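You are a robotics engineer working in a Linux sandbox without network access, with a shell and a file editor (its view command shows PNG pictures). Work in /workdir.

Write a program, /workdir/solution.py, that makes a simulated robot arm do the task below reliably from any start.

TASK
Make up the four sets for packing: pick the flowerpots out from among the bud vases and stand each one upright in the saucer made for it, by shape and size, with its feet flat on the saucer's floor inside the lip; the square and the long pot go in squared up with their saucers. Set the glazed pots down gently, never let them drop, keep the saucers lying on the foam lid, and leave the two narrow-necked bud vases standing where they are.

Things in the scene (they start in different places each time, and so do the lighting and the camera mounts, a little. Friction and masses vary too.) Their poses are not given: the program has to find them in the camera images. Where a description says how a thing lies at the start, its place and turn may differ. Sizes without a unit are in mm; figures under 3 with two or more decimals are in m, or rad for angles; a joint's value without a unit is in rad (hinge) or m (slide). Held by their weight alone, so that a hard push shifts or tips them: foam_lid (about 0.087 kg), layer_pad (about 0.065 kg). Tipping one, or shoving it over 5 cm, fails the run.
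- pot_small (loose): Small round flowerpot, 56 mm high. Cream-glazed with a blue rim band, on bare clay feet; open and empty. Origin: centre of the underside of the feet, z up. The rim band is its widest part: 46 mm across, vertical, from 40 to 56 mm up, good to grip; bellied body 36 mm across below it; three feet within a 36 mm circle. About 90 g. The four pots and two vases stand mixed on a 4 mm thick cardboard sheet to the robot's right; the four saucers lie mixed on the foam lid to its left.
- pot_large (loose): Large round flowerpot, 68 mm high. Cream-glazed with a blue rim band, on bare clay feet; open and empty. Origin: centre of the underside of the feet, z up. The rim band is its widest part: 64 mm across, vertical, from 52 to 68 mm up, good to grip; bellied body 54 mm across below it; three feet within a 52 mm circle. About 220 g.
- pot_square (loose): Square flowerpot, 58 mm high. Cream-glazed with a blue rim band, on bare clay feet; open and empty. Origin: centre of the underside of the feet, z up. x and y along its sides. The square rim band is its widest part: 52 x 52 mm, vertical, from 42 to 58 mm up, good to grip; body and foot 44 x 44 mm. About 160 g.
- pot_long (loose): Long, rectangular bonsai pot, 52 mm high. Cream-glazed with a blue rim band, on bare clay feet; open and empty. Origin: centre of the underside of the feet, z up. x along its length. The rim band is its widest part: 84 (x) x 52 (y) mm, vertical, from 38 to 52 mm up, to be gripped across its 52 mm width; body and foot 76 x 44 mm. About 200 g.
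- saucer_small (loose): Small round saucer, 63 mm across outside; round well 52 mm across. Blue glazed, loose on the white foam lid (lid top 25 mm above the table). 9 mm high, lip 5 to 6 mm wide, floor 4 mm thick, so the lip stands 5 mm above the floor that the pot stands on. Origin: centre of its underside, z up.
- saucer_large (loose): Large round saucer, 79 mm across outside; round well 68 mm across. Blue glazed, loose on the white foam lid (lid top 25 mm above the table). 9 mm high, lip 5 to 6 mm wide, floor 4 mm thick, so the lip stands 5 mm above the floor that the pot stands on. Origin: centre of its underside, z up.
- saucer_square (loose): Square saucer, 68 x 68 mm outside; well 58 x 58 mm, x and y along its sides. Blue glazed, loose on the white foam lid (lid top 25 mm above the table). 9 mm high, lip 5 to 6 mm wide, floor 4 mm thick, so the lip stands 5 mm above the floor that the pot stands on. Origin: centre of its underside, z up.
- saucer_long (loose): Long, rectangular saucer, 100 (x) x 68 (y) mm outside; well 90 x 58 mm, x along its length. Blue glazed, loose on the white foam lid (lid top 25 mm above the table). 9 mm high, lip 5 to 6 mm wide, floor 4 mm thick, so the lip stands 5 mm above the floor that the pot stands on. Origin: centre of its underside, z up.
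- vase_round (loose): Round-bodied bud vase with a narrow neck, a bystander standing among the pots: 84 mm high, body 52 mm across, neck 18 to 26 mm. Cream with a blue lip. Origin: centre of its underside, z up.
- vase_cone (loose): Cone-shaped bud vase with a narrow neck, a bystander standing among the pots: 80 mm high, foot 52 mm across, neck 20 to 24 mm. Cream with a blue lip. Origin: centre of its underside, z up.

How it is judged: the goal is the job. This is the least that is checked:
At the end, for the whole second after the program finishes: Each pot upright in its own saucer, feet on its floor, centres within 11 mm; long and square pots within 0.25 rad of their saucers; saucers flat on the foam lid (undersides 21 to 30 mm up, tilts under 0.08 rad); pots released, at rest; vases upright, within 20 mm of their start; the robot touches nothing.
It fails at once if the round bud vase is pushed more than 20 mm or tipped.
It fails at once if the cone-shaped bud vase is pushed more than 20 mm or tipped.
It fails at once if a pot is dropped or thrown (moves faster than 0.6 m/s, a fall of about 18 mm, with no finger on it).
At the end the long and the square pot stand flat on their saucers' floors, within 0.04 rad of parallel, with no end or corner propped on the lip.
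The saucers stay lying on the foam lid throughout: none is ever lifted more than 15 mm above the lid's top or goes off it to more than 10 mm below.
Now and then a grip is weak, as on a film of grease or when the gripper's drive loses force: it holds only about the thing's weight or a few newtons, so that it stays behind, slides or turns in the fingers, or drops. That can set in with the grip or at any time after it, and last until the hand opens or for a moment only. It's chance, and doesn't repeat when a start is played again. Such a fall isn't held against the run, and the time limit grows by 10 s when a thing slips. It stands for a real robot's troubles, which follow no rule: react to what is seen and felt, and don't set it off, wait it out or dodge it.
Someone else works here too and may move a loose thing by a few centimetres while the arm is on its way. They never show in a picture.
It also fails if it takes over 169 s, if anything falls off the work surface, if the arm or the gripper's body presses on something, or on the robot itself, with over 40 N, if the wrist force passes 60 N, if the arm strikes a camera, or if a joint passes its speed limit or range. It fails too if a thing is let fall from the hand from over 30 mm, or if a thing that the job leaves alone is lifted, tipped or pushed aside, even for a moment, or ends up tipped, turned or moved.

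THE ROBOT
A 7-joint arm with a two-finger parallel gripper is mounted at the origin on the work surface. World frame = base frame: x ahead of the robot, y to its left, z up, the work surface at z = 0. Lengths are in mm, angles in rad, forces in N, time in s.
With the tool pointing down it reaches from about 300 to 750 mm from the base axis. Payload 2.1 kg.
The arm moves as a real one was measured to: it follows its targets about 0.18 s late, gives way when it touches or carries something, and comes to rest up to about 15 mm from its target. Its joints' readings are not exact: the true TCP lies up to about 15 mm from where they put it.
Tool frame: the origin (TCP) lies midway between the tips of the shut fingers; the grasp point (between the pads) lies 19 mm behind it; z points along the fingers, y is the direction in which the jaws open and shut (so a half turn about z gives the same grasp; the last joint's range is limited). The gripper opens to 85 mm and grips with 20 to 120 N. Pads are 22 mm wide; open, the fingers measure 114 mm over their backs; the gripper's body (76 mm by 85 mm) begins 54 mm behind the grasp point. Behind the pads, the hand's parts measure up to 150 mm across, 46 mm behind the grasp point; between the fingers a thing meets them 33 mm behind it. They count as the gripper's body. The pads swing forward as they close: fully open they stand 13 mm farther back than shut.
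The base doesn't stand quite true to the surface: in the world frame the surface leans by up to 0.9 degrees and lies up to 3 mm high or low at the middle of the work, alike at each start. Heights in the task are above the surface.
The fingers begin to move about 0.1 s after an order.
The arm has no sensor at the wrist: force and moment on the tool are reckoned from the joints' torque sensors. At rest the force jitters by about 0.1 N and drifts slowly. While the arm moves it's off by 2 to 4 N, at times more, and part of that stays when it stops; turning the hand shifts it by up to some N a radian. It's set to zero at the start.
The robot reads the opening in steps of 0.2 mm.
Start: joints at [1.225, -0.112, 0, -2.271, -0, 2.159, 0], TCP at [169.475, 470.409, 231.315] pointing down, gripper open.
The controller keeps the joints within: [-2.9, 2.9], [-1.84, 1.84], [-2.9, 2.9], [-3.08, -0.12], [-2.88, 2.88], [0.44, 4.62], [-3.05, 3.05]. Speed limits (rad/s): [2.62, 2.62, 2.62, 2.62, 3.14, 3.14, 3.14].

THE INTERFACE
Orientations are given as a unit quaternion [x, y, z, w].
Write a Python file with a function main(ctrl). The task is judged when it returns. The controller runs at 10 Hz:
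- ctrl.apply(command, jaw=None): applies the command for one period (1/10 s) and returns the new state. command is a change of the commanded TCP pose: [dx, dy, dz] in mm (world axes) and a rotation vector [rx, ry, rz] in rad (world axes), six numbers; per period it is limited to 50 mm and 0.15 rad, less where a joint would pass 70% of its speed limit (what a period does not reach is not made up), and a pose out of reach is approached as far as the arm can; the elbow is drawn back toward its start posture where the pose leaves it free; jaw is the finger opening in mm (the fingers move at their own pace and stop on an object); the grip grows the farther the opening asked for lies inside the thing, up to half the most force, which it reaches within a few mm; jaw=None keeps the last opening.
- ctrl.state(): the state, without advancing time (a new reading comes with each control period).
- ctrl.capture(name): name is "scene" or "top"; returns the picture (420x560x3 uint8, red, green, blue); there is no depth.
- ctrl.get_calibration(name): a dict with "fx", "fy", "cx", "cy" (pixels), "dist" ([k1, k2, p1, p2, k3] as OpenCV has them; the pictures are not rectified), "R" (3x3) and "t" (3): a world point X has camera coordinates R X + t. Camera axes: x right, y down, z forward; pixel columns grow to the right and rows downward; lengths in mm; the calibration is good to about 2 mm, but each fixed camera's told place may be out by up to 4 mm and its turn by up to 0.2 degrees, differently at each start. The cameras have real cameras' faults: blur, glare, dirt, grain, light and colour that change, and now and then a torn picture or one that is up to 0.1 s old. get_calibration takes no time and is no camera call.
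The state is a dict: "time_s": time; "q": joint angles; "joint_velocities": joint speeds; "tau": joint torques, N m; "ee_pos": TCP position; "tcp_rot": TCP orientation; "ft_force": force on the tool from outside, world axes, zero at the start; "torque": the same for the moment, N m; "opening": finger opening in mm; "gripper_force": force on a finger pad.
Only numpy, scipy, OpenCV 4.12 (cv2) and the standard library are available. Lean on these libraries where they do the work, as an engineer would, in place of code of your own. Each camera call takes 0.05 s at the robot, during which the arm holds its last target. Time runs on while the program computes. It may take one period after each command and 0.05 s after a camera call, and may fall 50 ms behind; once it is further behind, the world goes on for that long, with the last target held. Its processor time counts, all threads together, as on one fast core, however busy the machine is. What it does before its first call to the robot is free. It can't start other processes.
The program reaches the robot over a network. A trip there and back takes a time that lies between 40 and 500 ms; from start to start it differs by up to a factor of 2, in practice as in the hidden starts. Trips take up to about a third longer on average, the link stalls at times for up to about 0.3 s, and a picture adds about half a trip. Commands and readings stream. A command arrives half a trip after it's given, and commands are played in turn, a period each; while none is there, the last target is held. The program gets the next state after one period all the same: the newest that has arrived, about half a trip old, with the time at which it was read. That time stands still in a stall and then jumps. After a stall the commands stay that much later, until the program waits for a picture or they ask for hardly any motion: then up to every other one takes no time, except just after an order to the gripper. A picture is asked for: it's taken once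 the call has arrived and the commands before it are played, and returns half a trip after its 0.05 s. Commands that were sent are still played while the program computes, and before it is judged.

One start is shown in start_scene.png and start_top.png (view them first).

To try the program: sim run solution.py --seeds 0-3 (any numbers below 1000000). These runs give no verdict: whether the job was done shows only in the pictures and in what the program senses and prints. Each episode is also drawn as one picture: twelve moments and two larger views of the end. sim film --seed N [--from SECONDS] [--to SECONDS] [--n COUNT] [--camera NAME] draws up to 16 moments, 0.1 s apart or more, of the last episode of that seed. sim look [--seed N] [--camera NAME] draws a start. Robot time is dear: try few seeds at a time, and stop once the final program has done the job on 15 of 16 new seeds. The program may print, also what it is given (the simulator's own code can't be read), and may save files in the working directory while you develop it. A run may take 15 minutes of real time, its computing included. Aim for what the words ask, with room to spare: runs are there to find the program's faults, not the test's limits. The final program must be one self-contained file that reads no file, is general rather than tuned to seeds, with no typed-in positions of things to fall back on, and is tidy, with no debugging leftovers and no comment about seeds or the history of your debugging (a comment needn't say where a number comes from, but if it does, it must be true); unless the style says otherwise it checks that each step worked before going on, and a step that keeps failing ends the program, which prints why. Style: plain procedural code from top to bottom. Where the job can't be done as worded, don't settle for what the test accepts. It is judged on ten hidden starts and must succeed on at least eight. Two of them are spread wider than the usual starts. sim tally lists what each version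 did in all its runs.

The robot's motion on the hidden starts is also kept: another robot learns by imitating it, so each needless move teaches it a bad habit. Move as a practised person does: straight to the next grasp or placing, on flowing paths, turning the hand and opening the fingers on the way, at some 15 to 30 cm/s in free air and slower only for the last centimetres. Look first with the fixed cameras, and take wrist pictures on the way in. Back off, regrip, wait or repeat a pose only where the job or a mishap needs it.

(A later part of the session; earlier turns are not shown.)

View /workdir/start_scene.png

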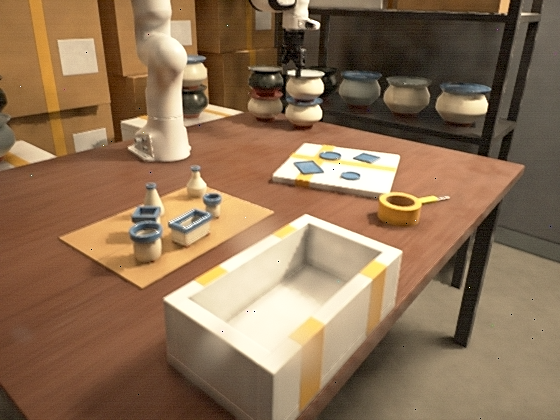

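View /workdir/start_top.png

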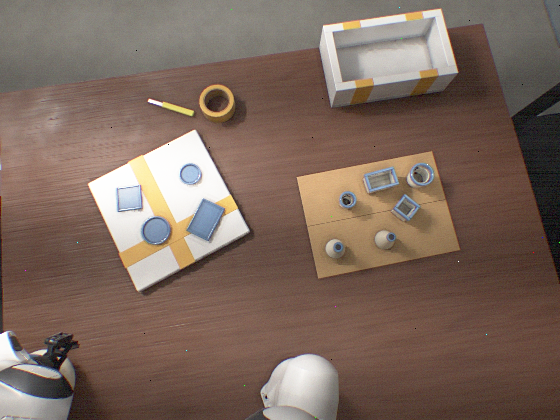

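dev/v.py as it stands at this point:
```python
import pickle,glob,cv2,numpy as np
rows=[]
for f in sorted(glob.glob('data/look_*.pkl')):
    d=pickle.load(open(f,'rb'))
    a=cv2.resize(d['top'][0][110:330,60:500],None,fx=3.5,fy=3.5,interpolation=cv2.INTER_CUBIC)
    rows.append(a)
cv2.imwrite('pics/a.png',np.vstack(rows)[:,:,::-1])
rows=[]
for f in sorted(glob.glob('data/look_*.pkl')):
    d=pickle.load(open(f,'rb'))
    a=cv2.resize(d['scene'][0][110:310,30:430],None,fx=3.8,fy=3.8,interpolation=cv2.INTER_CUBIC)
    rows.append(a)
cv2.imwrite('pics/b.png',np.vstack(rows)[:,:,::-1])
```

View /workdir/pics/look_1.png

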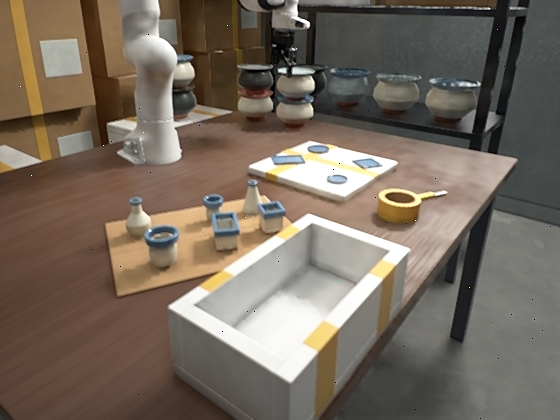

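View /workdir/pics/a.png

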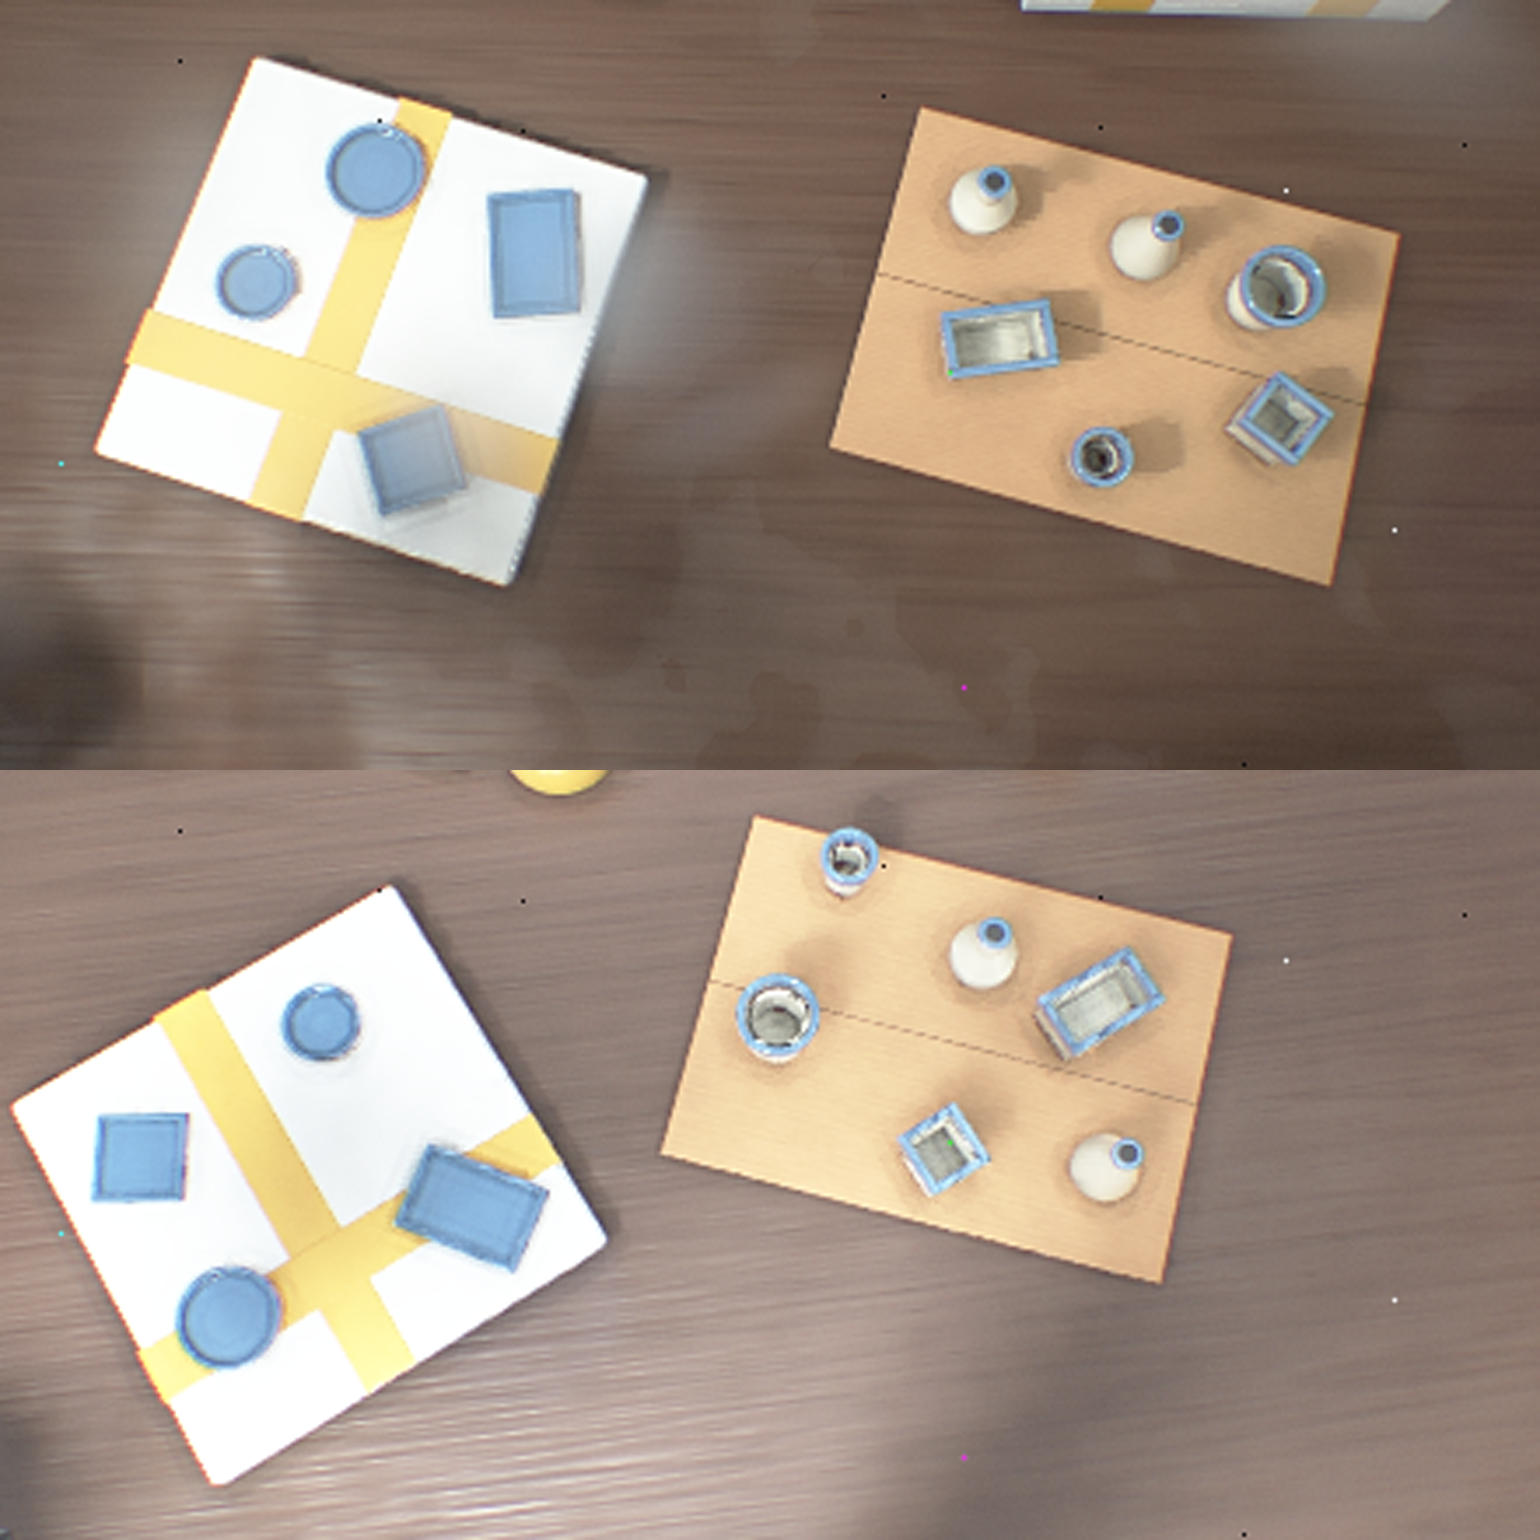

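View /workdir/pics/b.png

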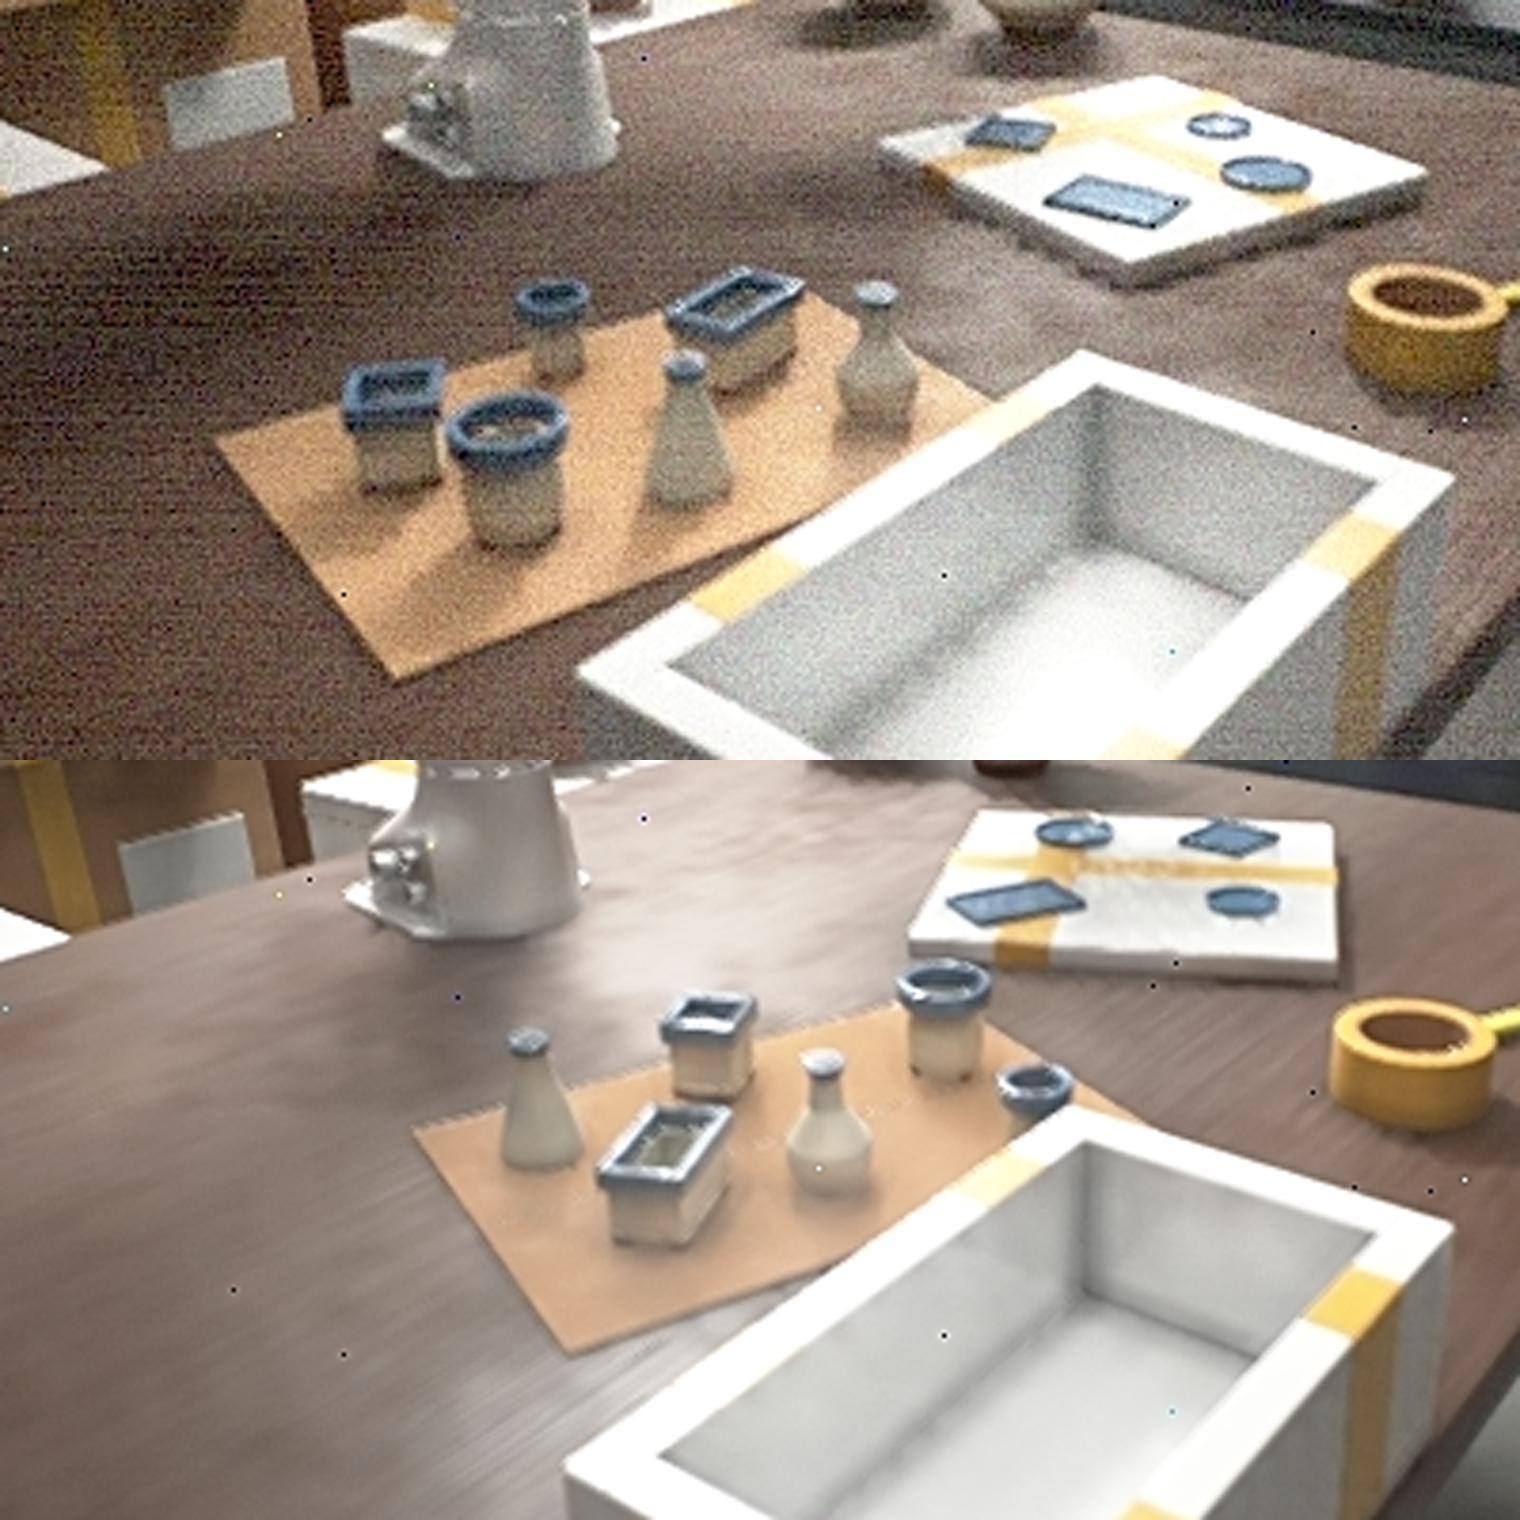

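```bash
cd /workdir; cat > dev/probe1.py <<'E'
import numpy as np, cv2, pickle, time
from scipy.spatial.transform import Rotation as Ro
def rot(yaw,tilt=0):
    return Ro.from_euler('z',yaw)*Ro.from_euler('y',tilt)*Ro.from_euler('x',np.pi)
def main(ctrl):
    out={'log':[],'shots':[]}
    for n in ("top","scene"): out[n+"_cal"]=ctrl.get_calibration(n)
    s=ctrl.state()
    P=[np.array([169.475,470.409,231.315]),rot(1.225)]
    def step(p,R,jaw=None):
        s=ctrl.apply(np.r_[p-P[0],(R*P[1].inv()).as_rotvec()],jaw)
        P[0]=p;P[1]=R
        out['log'].append((p,R.as_quat(),jaw,s)); return s
    def go(p,R,jaw=None,v=250,wait=8):
        p=np.array(p,float);p0,R0=P[0],P[1]
        rv=(R*R0.inv()).as_rotvec()
        n=int(max(np.linalg.norm(p-p0)/v*15,np.linalg.norm(rv)/1.0*15,6))
        for i in range(1,n+1):
            u=i/n;u=u*u*(3-2*u)
            step(p0+u*(p-p0),Ro.from_rotvec(u*rv)*R0,jaw)
        for i in range(wait): step(p,R)
    def shot(tag):
        d={'tag':tag,'top':ctrl.capture('top'),'scene':ctrl.capture('scene'),'i':len(out['log'])}
        s=step(P[0],P[1]); d['s']=s; out['shots'].append(d)
        print(tag,np.round(s['ee_pos']-P[0],1),np.round((Ro.from_quat(s['tcp_rot'])*P[1].inv()).as_rotvec(),3),np.round(s['ft_force'],1),np.round(s['q'],2),s['time_s'])
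    shot('start')
    go([480,280,100],rot(0)); shot('L0')
    go([480,280,100],rot(np.pi/2)); shot('L90')
    go([480,280,100],rot(np.pi/2,0.35)); shot('L90 tilt')
    go([450,130,100],rot(np.pi/2,0.35)); shot('Lin tilt')
    go([450,130,100],rot(0.7,0)); shot('Lin')
    go([480,-250,140],rot(0)); shot('R0')
    go([480,-250,140],rot(-np.pi/2)); shot('R-90')
    go([480,-250,140],rot(-np.pi/2,0.35)); shot('R-90 tilt')
    go([600,-100,140],rot(-0.7,0),jaw=50); shot('Rin')
    pickle.dump(out,open("/workdir/data/p1_%d.pkl"%int(time.time()*1000),"wb"))
E
sim run dev/probe1.py --seeds 1
cat > dev/v.py <<'E'
import pickle,glob,cv2,numpy as np
d=pickle.load(open(sorted(glob.glob('data/p1_*.pkl'))[-1],'rb'))
for n in('top','scene'):
    im=[s[n] for s in d['shots'][1:]]
    cv2.imwrite('pics/%s.png'%n,np.vstack([np.hstack(im[i*3:i*3+3]) for i in range(3)])[:,:,::-1])
E
python3 dev/v.py
```

View /workdir/pics/top.png

View /workdir/pics/scene.png

```text
seed 1: ran (27.45 s)
  peaks (forces smoothed over 0.04 s; joint_speed as a share of its limit): {'wrist_N': 1.28, 'joint_speed': 0.32}
  printed:
    start [0.2 0.4 0.7] [ 0.001 -0.001 -0.   ] [-0.1 -0.1 -0.1] [ 1.22 -0.11 -0.   -2.27 -0.    2.16  0.  ] 0.4417
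    L0 [-5.  -4.2  1.2] [-0.003  0.003  0.014] [-3.6  0.9 -0.1] [ 0.71  0.23 -0.19 -2.21  0.06  2.44  0.47] 4.0167
    L90 [-6.4 -0.5  0.3] [ 0.002  0.007 -0.029] [ 0.6  1.2 -0. ] [ 0.49  0.23  0.04 -2.21 -0.01  2.44 -1.01] 7.6417
    L90 tilt [-4.1  0.5 -0.2] [0.027 0.005 0.005] [-0.2  2.3  0.7] [ 0.67  0.36 -0.04 -2.   -0.29  2.14 -0.76] 9.525
    Lin tilt [ 3.5  4.6 -2.7] [-0.001  0.003 -0.032] [2.6 1.6 0. ] [ 0.57  0.15 -0.15 -2.33 -0.39  2.28 -0.83] 11.7167
    Lin [ 6.6 -1.3 -3.2] [-0.017  0.008  0.02 ] [-0.3  0.8  0.3] [ 0.4   0.06 -0.12 -2.47 -0.01  2.51 -0.43] 14.4333
    R0 [-2.6  2.5  0.3] [-0.015 -0.009 -0.011] [-4.   0.8  0.5] [-0.24  0.12 -0.24 -2.25  0.03  2.38 -0.48] 17.9083
    R-90 [-2.6  3.1 -0.5] [-0.003 -0.012  0.014] [-3.9  3.2 -0.4] [-0.34  0.12 -0.14 -2.25  0.03  2.38  1.06] 21.4917
    R-90 tilt [-4.1  0.9 -0.8] [-0.027  0.011 -0.015] [-4.1  3.7  1.1] [-0.55  0.25 -0.05 -2.05  0.32  2.09  0.81] 23.3667
    Rin [-7.4  3.7  1.9] [ 0.003  0.005 -0.027] [-3.3  2.9  0. ] [-0.27  0.29  0.11 -1.99 -0.04  2.28  0.59] 26.0583
seed 1 drawn, picture: /workdir/pics/film_3_1.png
1 run
```

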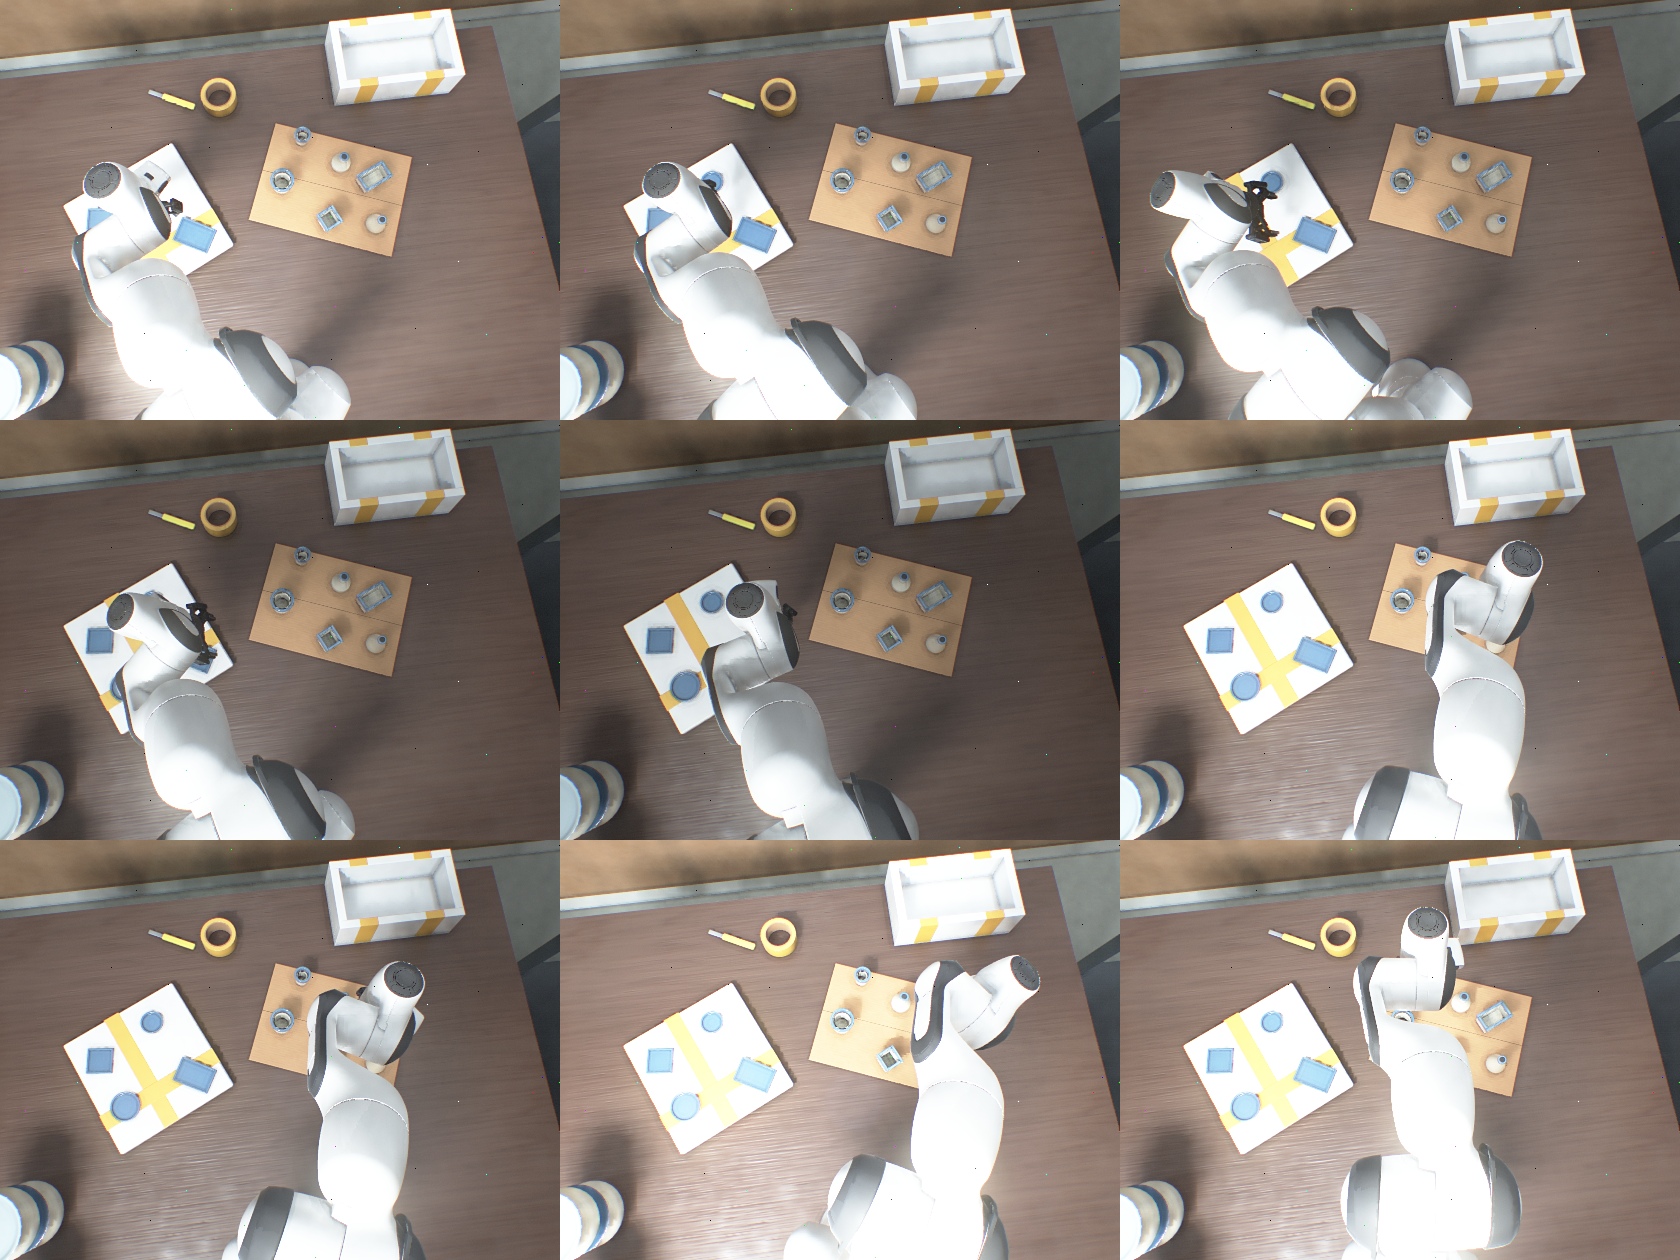

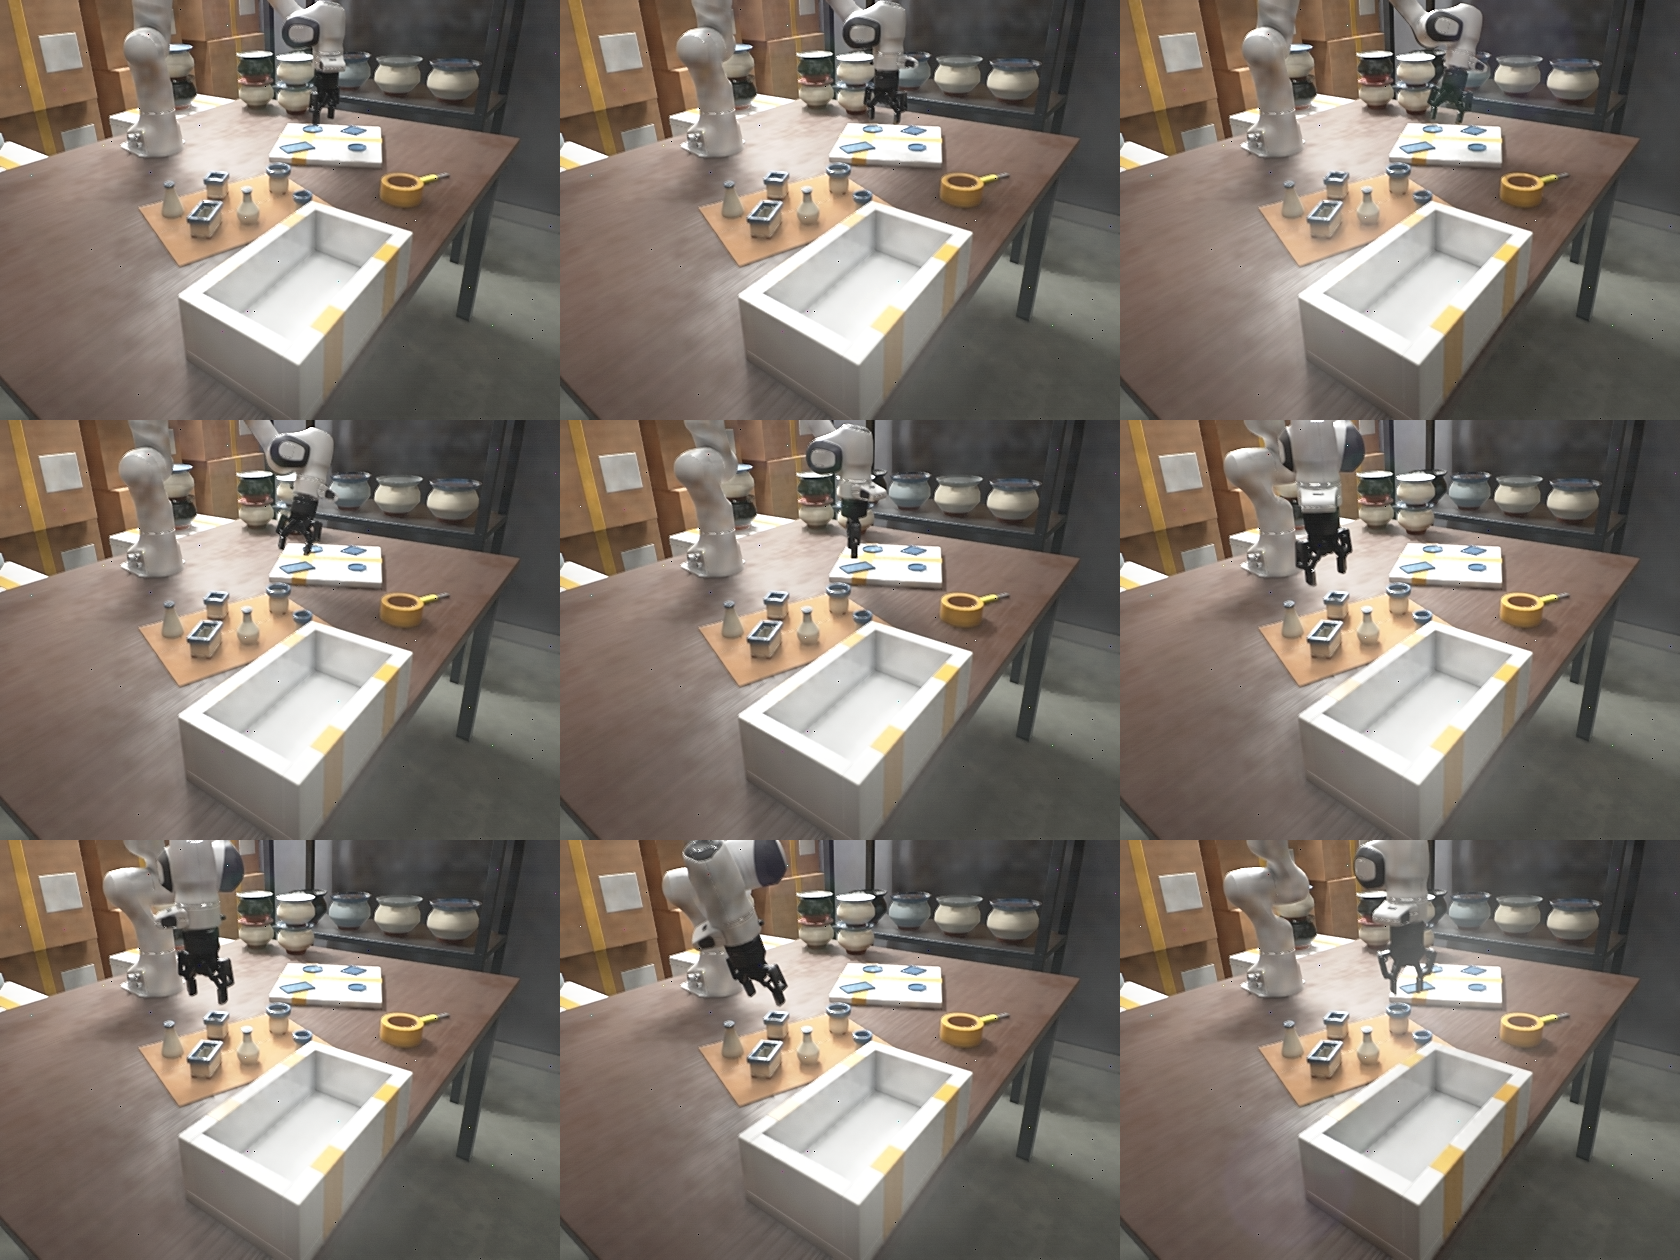

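```bash
cd /workdir; cat > dev/k.py <<'E'
import pickle,glob,cv2,numpy as np
from scipy.spatial.transform import Rotation as Ro
A=[0,0,0,82.5,-82.5,0,88];D=[333,0,316,0,384,0,0];AL=np.array([0,-1,1,1,-1,1,1])*np.pi/2
def fk(q):
    T=np.eye(4);out=[]
    for a,d,al,t in zip(A,D,AL,q):
        c,s,ca,sa=np.cos(t),np.sin(t),np.cos(al),np.sin(al)
        T=T@np.array([[c,-s,0,a],[s*ca,c*ca,-sa,-d*sa],[s*sa,c*sa,ca,d*ca],[0,0,0,1]]);out.append(T)
    return out
def proj(c,X):
    K=np.array([[c['fx'],0,c['cx']],[0,c['fy'],c['cy']],[0,0,1]])
    return cv2.projectPoints(np.array(X,float).reshape(-1,3),cv2.Rodrigues(c['R'])[0],c['t'],K,c['dist'])[0][:,0]
if __name__=='__main__':
    d=pickle.load(open(sorted(glob.glob('data/p1_*.pkl'))[-1],'rb'))
    for n in('top','scene'): c=d[n+'_cal'];print(-c['R'].T@c['t'])
    T_=[];S_=[]
    for sh in d['shots']:
        s=sh['s'];T=fk(s['q'])[6]
        print(np.round(T[:3,:3].T@(s['ee_pos']-T[:3,3]),2),np.round(Ro.from_matrix(T[:3,:3].T@Ro.from_quat(s['tcp_rot']).as_matrix()).as_rotvec(),4))
        R=Ro.from_quat(s['tcp_rot']).as_matrix()
        for n,L,ctr,h,z in(('top',T_,T[:3,3]-T[:3,2]*80,32,6),('scene',S_,s['ee_pos']-R[:,2]*60,48,4)):
            c=d[n+'_cal'];u=proj(c,ctr)[0];x0,y0=np.round(u).astype(int)-h
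            im=cv2.copyMakeBorder(sh[n],200,200,200,200,0)[y0+200:y0+200+2*h,x0+200:x0+200+2*h]
            im=cv2.resize(im,None,fx=z,fy=z,interpolation=cv2.INTER_CUBIC)
            im=(255*(im/255.)**.7).astype(np.uint8)
            pts=[ctr] if n=='top' else [s['ee_pos']+R@[a,b*(s['opening']/2),-13] for a in(-11,11) for b in(-1,1)]
            for p in proj(c,pts): cv2.circle(im,tuple(np.round((p-[x0,y0]+.5)*z).astype(int)),2,(255,0,0),-1)
            L.append(im)
    for n,L in(('top',T_),('scene',S_)):
        cv2.imwrite('pics/%s.png'%n,np.vstack([np.hstack(L[:5]),np.hstack(L[5:])])[:,:,::-1])
    import matplotlib;matplotlib.use('Agg')
E
python3 dev/k.py; cat > dev/v.py <<'E'
import pickle,glob,numpy as np
from scipy.spatial.transform import Rotation as Ro
d=pickle.load(open(sorted(glob.glob('data/p1_*.pkl'))[-1],'rb'))
for p,q,j,s in d['log'][:75]:
    print('%.2f'%s['time_s'],np.round(p,1),np.round(s['ee_pos']-p,1),np.round((Ro.from_quat(s['tcp_rot'])*Ro.from_quat(q).inv()).as_rotvec(),3),np.round(s['ft_force'],1))
for p,q,j,s in d['log'][-24:]: print(j,s['opening'],s['gripper_force'])
E
python3 dev/v.py
```

View /workdir/pics/top.png

View /workdir/pics/scene.png

```text
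[ 266.42656202  -10.68667455 1171.94953   ]
[1153.88572873 -874.07031213  495.08780421]
[  0.   -0.  280.4] [0. 0. 0.]
[ -0.   -0.  280.4] [ 0. -0.  0.]
[  0.   -0.  280.4] [0. 0. 0.]
[  0.   -0.  280.4] [0. 0. 0.]
[  0.   -0.  280.4] [0. 0. 0.]
[  0.   -0.  280.4] [0. 0. 0.]
[  0.   -0.  280.4] [0. 0. 0.]
[ -0.   -0.  280.4] [ 0. -0.  0.]
[ -0.   -0.  280.4] [ 0. -0.  0.]
[ -0.   -0.  280.4] [ 0. -0.  0.]
0.44 [169.5 470.4 231.3] [0.2 0.4 0.7] [ 0.001 -0.001 -0.   ] [-0.1 -0.1 -0.1]
0.53 [171.2 469.4 230.6] [-1.6  1.4  1.5] [ 0.001 -0.001  0.007] [ 0.1  0.  -0.1]
0.64 [176.1 466.3 228.5] [-6.5  4.4  3.5] [ 0.001 -0.001  0.026] [-0.1  0.1  0. ]
0.74 [183.9 461.5 225.2] [-13.8   9.1   6.9] [ 0.001 -0.     0.056] [-0.7  0.1 -0.1]
0.83 [194.4 455.1 220.8] [-22.2  14.7  11.3] [ 0.002 -0.     0.092] [-1.2  0.9 -0.1]
0.93 [207.1 447.3 215.4] [-29.8  19.9  16. ] [0.001 0.001 0.125] [-1.9  1.9  0.4]
1.04 [221.8 438.3 209.2] [-35.3  23.4  19.6] [-0.002  0.004  0.15 ] [-1.6  0.8  1.2]
1.12 [238.3 428.2 202.2] [-42.3  27.9  23.1] [-0.002  0.005  0.18 ] [-0.4  1.1  0.4]
1.24 [256.  417.3 194.7] [-44.2  29.3  24.2] [-0.002  0.007  0.191] [-0.8  1.5  0.7]
1.34 [274.9 405.8 186.7] [-47.5  31.5  25.5] [-0.001  0.009  0.206] [-1.   0.4  1.5]
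1.44 [294.5 393.7 178.4] [-50.1  33.1  26.5] [0.    0.01  0.218] [-1.3  0.5  0.6]
1.53 [314.6 381.4 169.9] [-53.6  35.1  28. ] [0.002 0.01  0.233] [-1.2  1.2  0.9]
1.64 [334.9 369.  161.4] [-53.4  34.6  27.9] [0.002 0.01  0.235] [-1.2  1.   0.5]
1.74 [354.9 356.7 152.9] [-55.3  35.2  28.7] [0.003 0.009 0.243] [-2.1  0.3  0.4]
1.84 [374.6 344.6 144.6] [-56.1  35.2  29.2] [0.002 0.007 0.246] [-3.   0.7  0.1]
1.94 [393.4 333.1 136.6] [-55.6  33.5  28.6] [0.001 0.004 0.244] [-1.4  0.9  1.1]
2.03 [411.2 322.2 129.1] [-56.1  31.1  27.6] [-0.001  0.002  0.245] [-1.5  1.3  0.7]
2.14 [427.6 312.1 122.1] [-53.1  24.9  24.4] [-0.005 -0.002  0.229] [-3.1  0.4 -0.5]
2.24 [442.4 303.1 115.9] [-50.9  20.4  22.3] [-0.007 -0.003  0.215] [-2.2  0.5  0.1]
2.34 [455.1 295.3 110.5] [-47.3  16.9  20.5] [-0.007 -0.004  0.196] [-3.1  1.1 -0.3]
2.44 [465.5 288.9 106.1] [-42.4  13.5  18.6] [-0.007 -0.004  0.174] [-3.2  1.7  0.1]
2.54 [473.4 284.1 102.8] [-36.3   9.8  15.9] [-0.007 -0.003  0.148] [-3.7  1.1 -0.2]
2.64 [478.3 281.  100.7] [-29.    5.5  12.6] [-0.008 -0.003  0.118] [-3.2  1.2  0.1]
2.73 [480. 280. 100.] [-21.4   1.1   9.1] [-0.009 -0.003  0.087] [-4.   1.3 -0.6]
2.83 [480. 280. 100.] [-13.3  -3.6   5.4] [-0.011 -0.002  0.057] [-3.6  1.6 -0.5]
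2.93 [480. 280. 100.] [-7.8 -6.9  2.8] [-0.013 -0.002  0.037] [-4.2  1.  -0.1]
3.03 [480. 280. 100.] [-4.8 -8.3  1.6] [-0.014 -0.003  0.026] [-3.8  1.2  0.2]
3.14 [480. 280. 100.] [-4.  -7.7  1.4] [-0.013 -0.003  0.022] [-4.1  1.1  0.2]
3.24 [480. 280. 100.] [-4.3 -6.4  1.6] [-0.011 -0.002  0.02 ] [-3.9  0.9  0.2]
3.34 [480. 280. 100.] [-4.6 -5.5  1.6] [-0.009 -0.002  0.018] [-3.9  0.7  0.1]
3.44 [480. 280. 100.] [-4.8 -4.9  1.5] [-0.008 -0.001  0.017] [-3.9  0.6  0.3]
3.54 [480. 280. 100.] [-4.9 -4.7  1.4] [-0.007  0.     0.016] [-3.6  0.7 -0. ]
4.02 [480. 280. 100.] [-5.  -4.2  1.2] [-0.003  0.003  0.014] [-3.6  0.9 -0.1]
4.14 [480. 280. 100.] [-5.1 -4.1  1.1] [-0.003  0.003  0.005] [-3.6  1.1 -0.2]
4.24 [480. 280. 100.] [-5.2 -3.9  1.1] [-0.002  0.003 -0.02 ] [-3.5  1.  -0.2]
4.33 [480. 280. 100.] [-5.3 -3.6  1.1] [-0.001  0.004 -0.059] [-3.7  0.9 -0.3]
4.42 [480. 280. 100.] [-5.7 -2.9  1. ] [-0.     0.005 -0.112] [-3.7  0.4 -0.4]
4.54 [480. 280. 100.] [-6.5 -1.5  0.9] [ 0.001  0.006 -0.163] [-3.6  0.4 -0.8]
4.63 [480. 280. 100.] [-6.9 -0.6  0.8] [ 0.001  0.006 -0.208] [-3.3  0.3 -0.3]
4.74 [480. 280. 100.] [-7.1 -0.3  0.7] [ 0.001  0.006 -0.239] [-2.9  0.2 -0.3]
4.83 [480. 280. 100.] [-7.  -0.3  0.6] [ 0.001  0.006 -0.273] [-2.6  0.2  0.6]
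4.94 [480. 280. 100.] [-6.9 -0.5  0.5] [ 0.     0.006 -0.29 ] [-2.  -0.5  0.5]
5.04 [480. 280. 100.] [-6.8 -0.6  0.5] [-0.     0.006 -0.308] [-2.  -0.3  0.8]
5.15 [480. 280. 100.] [-6.7 -0.5  0.4] [-0.     0.006 -0.314] [-1.4 -0.   1.3]
5.22 [480. 280. 100.] [-6.6 -0.5  0.4] [-0.     0.006 -0.346] [-1.1  0.3  1.1]
5.32 [480. 280. 100.] [-6.6 -0.4  0.3] [-0.001  0.006 -0.358] [-1.1  0.4  1.2]
5.44 [480. 280. 100.] [-6.6 -0.4  0.3] [-0.     0.006 -0.333] [-1.  -0.8  1.3]
5.55 [480. 280. 100.] [-6.5 -0.4  0.3] [-0.     0.006 -0.319] [-0.4 -0.3  0.6]
5.62 [480. 280. 100.] [-6.5 -0.4  0.3] [-0.     0.006 -0.334] [-1.3 -0.4  0.5]
5.72 [480. 280. 100.] [-6.5 -0.3  0.3] [-0.     0.006 -0.318] [-0.8 -0.3  0.6]
5.84 [480. 280. 100.] [-6.5 -0.4  0.3] [-0.     0.006 -0.283] [-0.1 -0.7  0.5]
5.94 [480. 280. 100.] [-6.5 -0.4  0.3] [ 0.     0.006 -0.259] [-0.5  0.1  0.5]
6.03 [480. 280. 100.] [-6.5 -0.4  0.3] [ 0.     0.006 -0.236] [-0.4 -0.2  0.6]
6.14 [480. 280. 100.] [-6.5 -0.4  0.3] [ 0.001  0.007 -0.196] [-0.2  0.4 -0.1]
6.24 [480. 280. 100.] [-6.5 -0.4  0.3] [ 0.001  0.007 -0.158] [-0.3  0.6  0.2]
6.34 [480. 280. 100.] [-6.4 -0.4  0.4] [ 0.002  0.007 -0.115] [-0.7  1.  -0.3]
6.44 [480. 280. 100.] [-6.4 -0.4  0.4] [ 0.002  0.007 -0.077] [-0.4  1.2 -0.1]
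6.54 [480. 280. 100.] [-6.4 -0.5  0.4] [ 0.002  0.007 -0.053] [ 0.2  1.1 -0.2]
6.64 [480. 280. 100.] [-6.4 -0.5  0.4] [ 0.002  0.007 -0.041] [ 0.5  1.2 -0.1]
6.74 [480. 280. 100.] [-6.4 -0.5  0.4] [ 0.002  0.007 -0.035] [ 0.5  1.2 -0. ]
6.82 [480. 280. 100.] [-6.4 -0.5  0.4] [ 0.002  0.007 -0.033] [ 0.6  1.3 -0.1]
6.94 [480. 280. 100.] [-6.4 -0.5  0.4] [ 0.002  0.007 -0.031] [ 0.8  1.5 -0.1]
7.03 [480. 280. 100.] [-6.4 -0.5  0.4] [ 0.002  0.007 -0.031] [ 0.9  1.4 -0.1]
7.13 [480. 280. 100.] [-6.4 -0.5  0.4] [ 0.002  0.007 -0.03 ] [0.7 1.3 0.1]
7.64 [480. 280. 100.] [-6.4 -0.5  0.3] [ 0.002  0.007 -0.029] [ 0.6  1.2 -0. ]
7.74 [480. 280. 100.] [-6.4 -0.5  0.4] [ 0.028  0.006 -0.029] [0.7 1.3 0.1]
7.84 [480. 280. 100.] [-6.3 -0.5  0.4] [ 0.093  0.005 -0.029] [ 0.6  1.4 -0.1]
7.93 [480. 280. 100.] [-5.5 -1.1  0.8] [ 0.171  0.001 -0.021] [0.7 0.7 0.1]
8.04 [480. 280. 100.] [-5.7 -3.1  1.3] [ 0.223  0.001 -0.003] [1.2 0.4 0.5]
8.12 [480. 280. 100.] [-7.  -4.1  1.8] [0.244 0.005 0.006] [1.9 0.9 0.6]
8.24 [480. 280. 100.] [-9.6 -4.   2.7] [0.187 0.011 0.013] [1.5 1.9 0.3]
8.34 [480. 280. 100.] [-11.2  -1.8   3.1] [0.118 0.013 0.016] [1.7 1.1 0.5]
8.44 [480. 280. 100.] [-11.6   1.4   2.4] [0.068 0.013 0.016] [0.5 2.2 0.2]
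8.53 [480. 280. 100.] [-10.7   3.7   0.8] [0.045 0.012 0.014] [0.1 2.2 0.8]
8.64 [480. 280. 100.] [-8.6  3.8 -0.9] [0.035 0.011 0.011] [-0.2  2.2  0.9]
None 85.47 0.0
50 85.47 0.0
50 83.91600000000001 0.0
50 70.81800000000001 0.0
50 57.72 0.0
50 49.95 0.0
50 49.95 0.0
50 49.95 0.0
50 49.95 0.0
50 49.95 0.0
50 49.95 0.0
50 49.95 0.0
50 49.95 0.0
50 49.95 0.0
50 49.95 0.0
None 49.95 0.0
None 49.95 0.0
None 49.95 0.0
None 49.95 0.0
None 49.95 0.0
None 49.95 0.0
None 49.95 0.0
None 49.95 0.0
None 49.95 0.0
Traceback (most recent call last):
  File "/workdir/dev/k.py", line 31, in <module>
    import matplotlib;matplotlib.use('Agg')
    ^^^^^^^^^^^^^^^^^
ModuleNotFoundError: No module named 'matplotlib'
```

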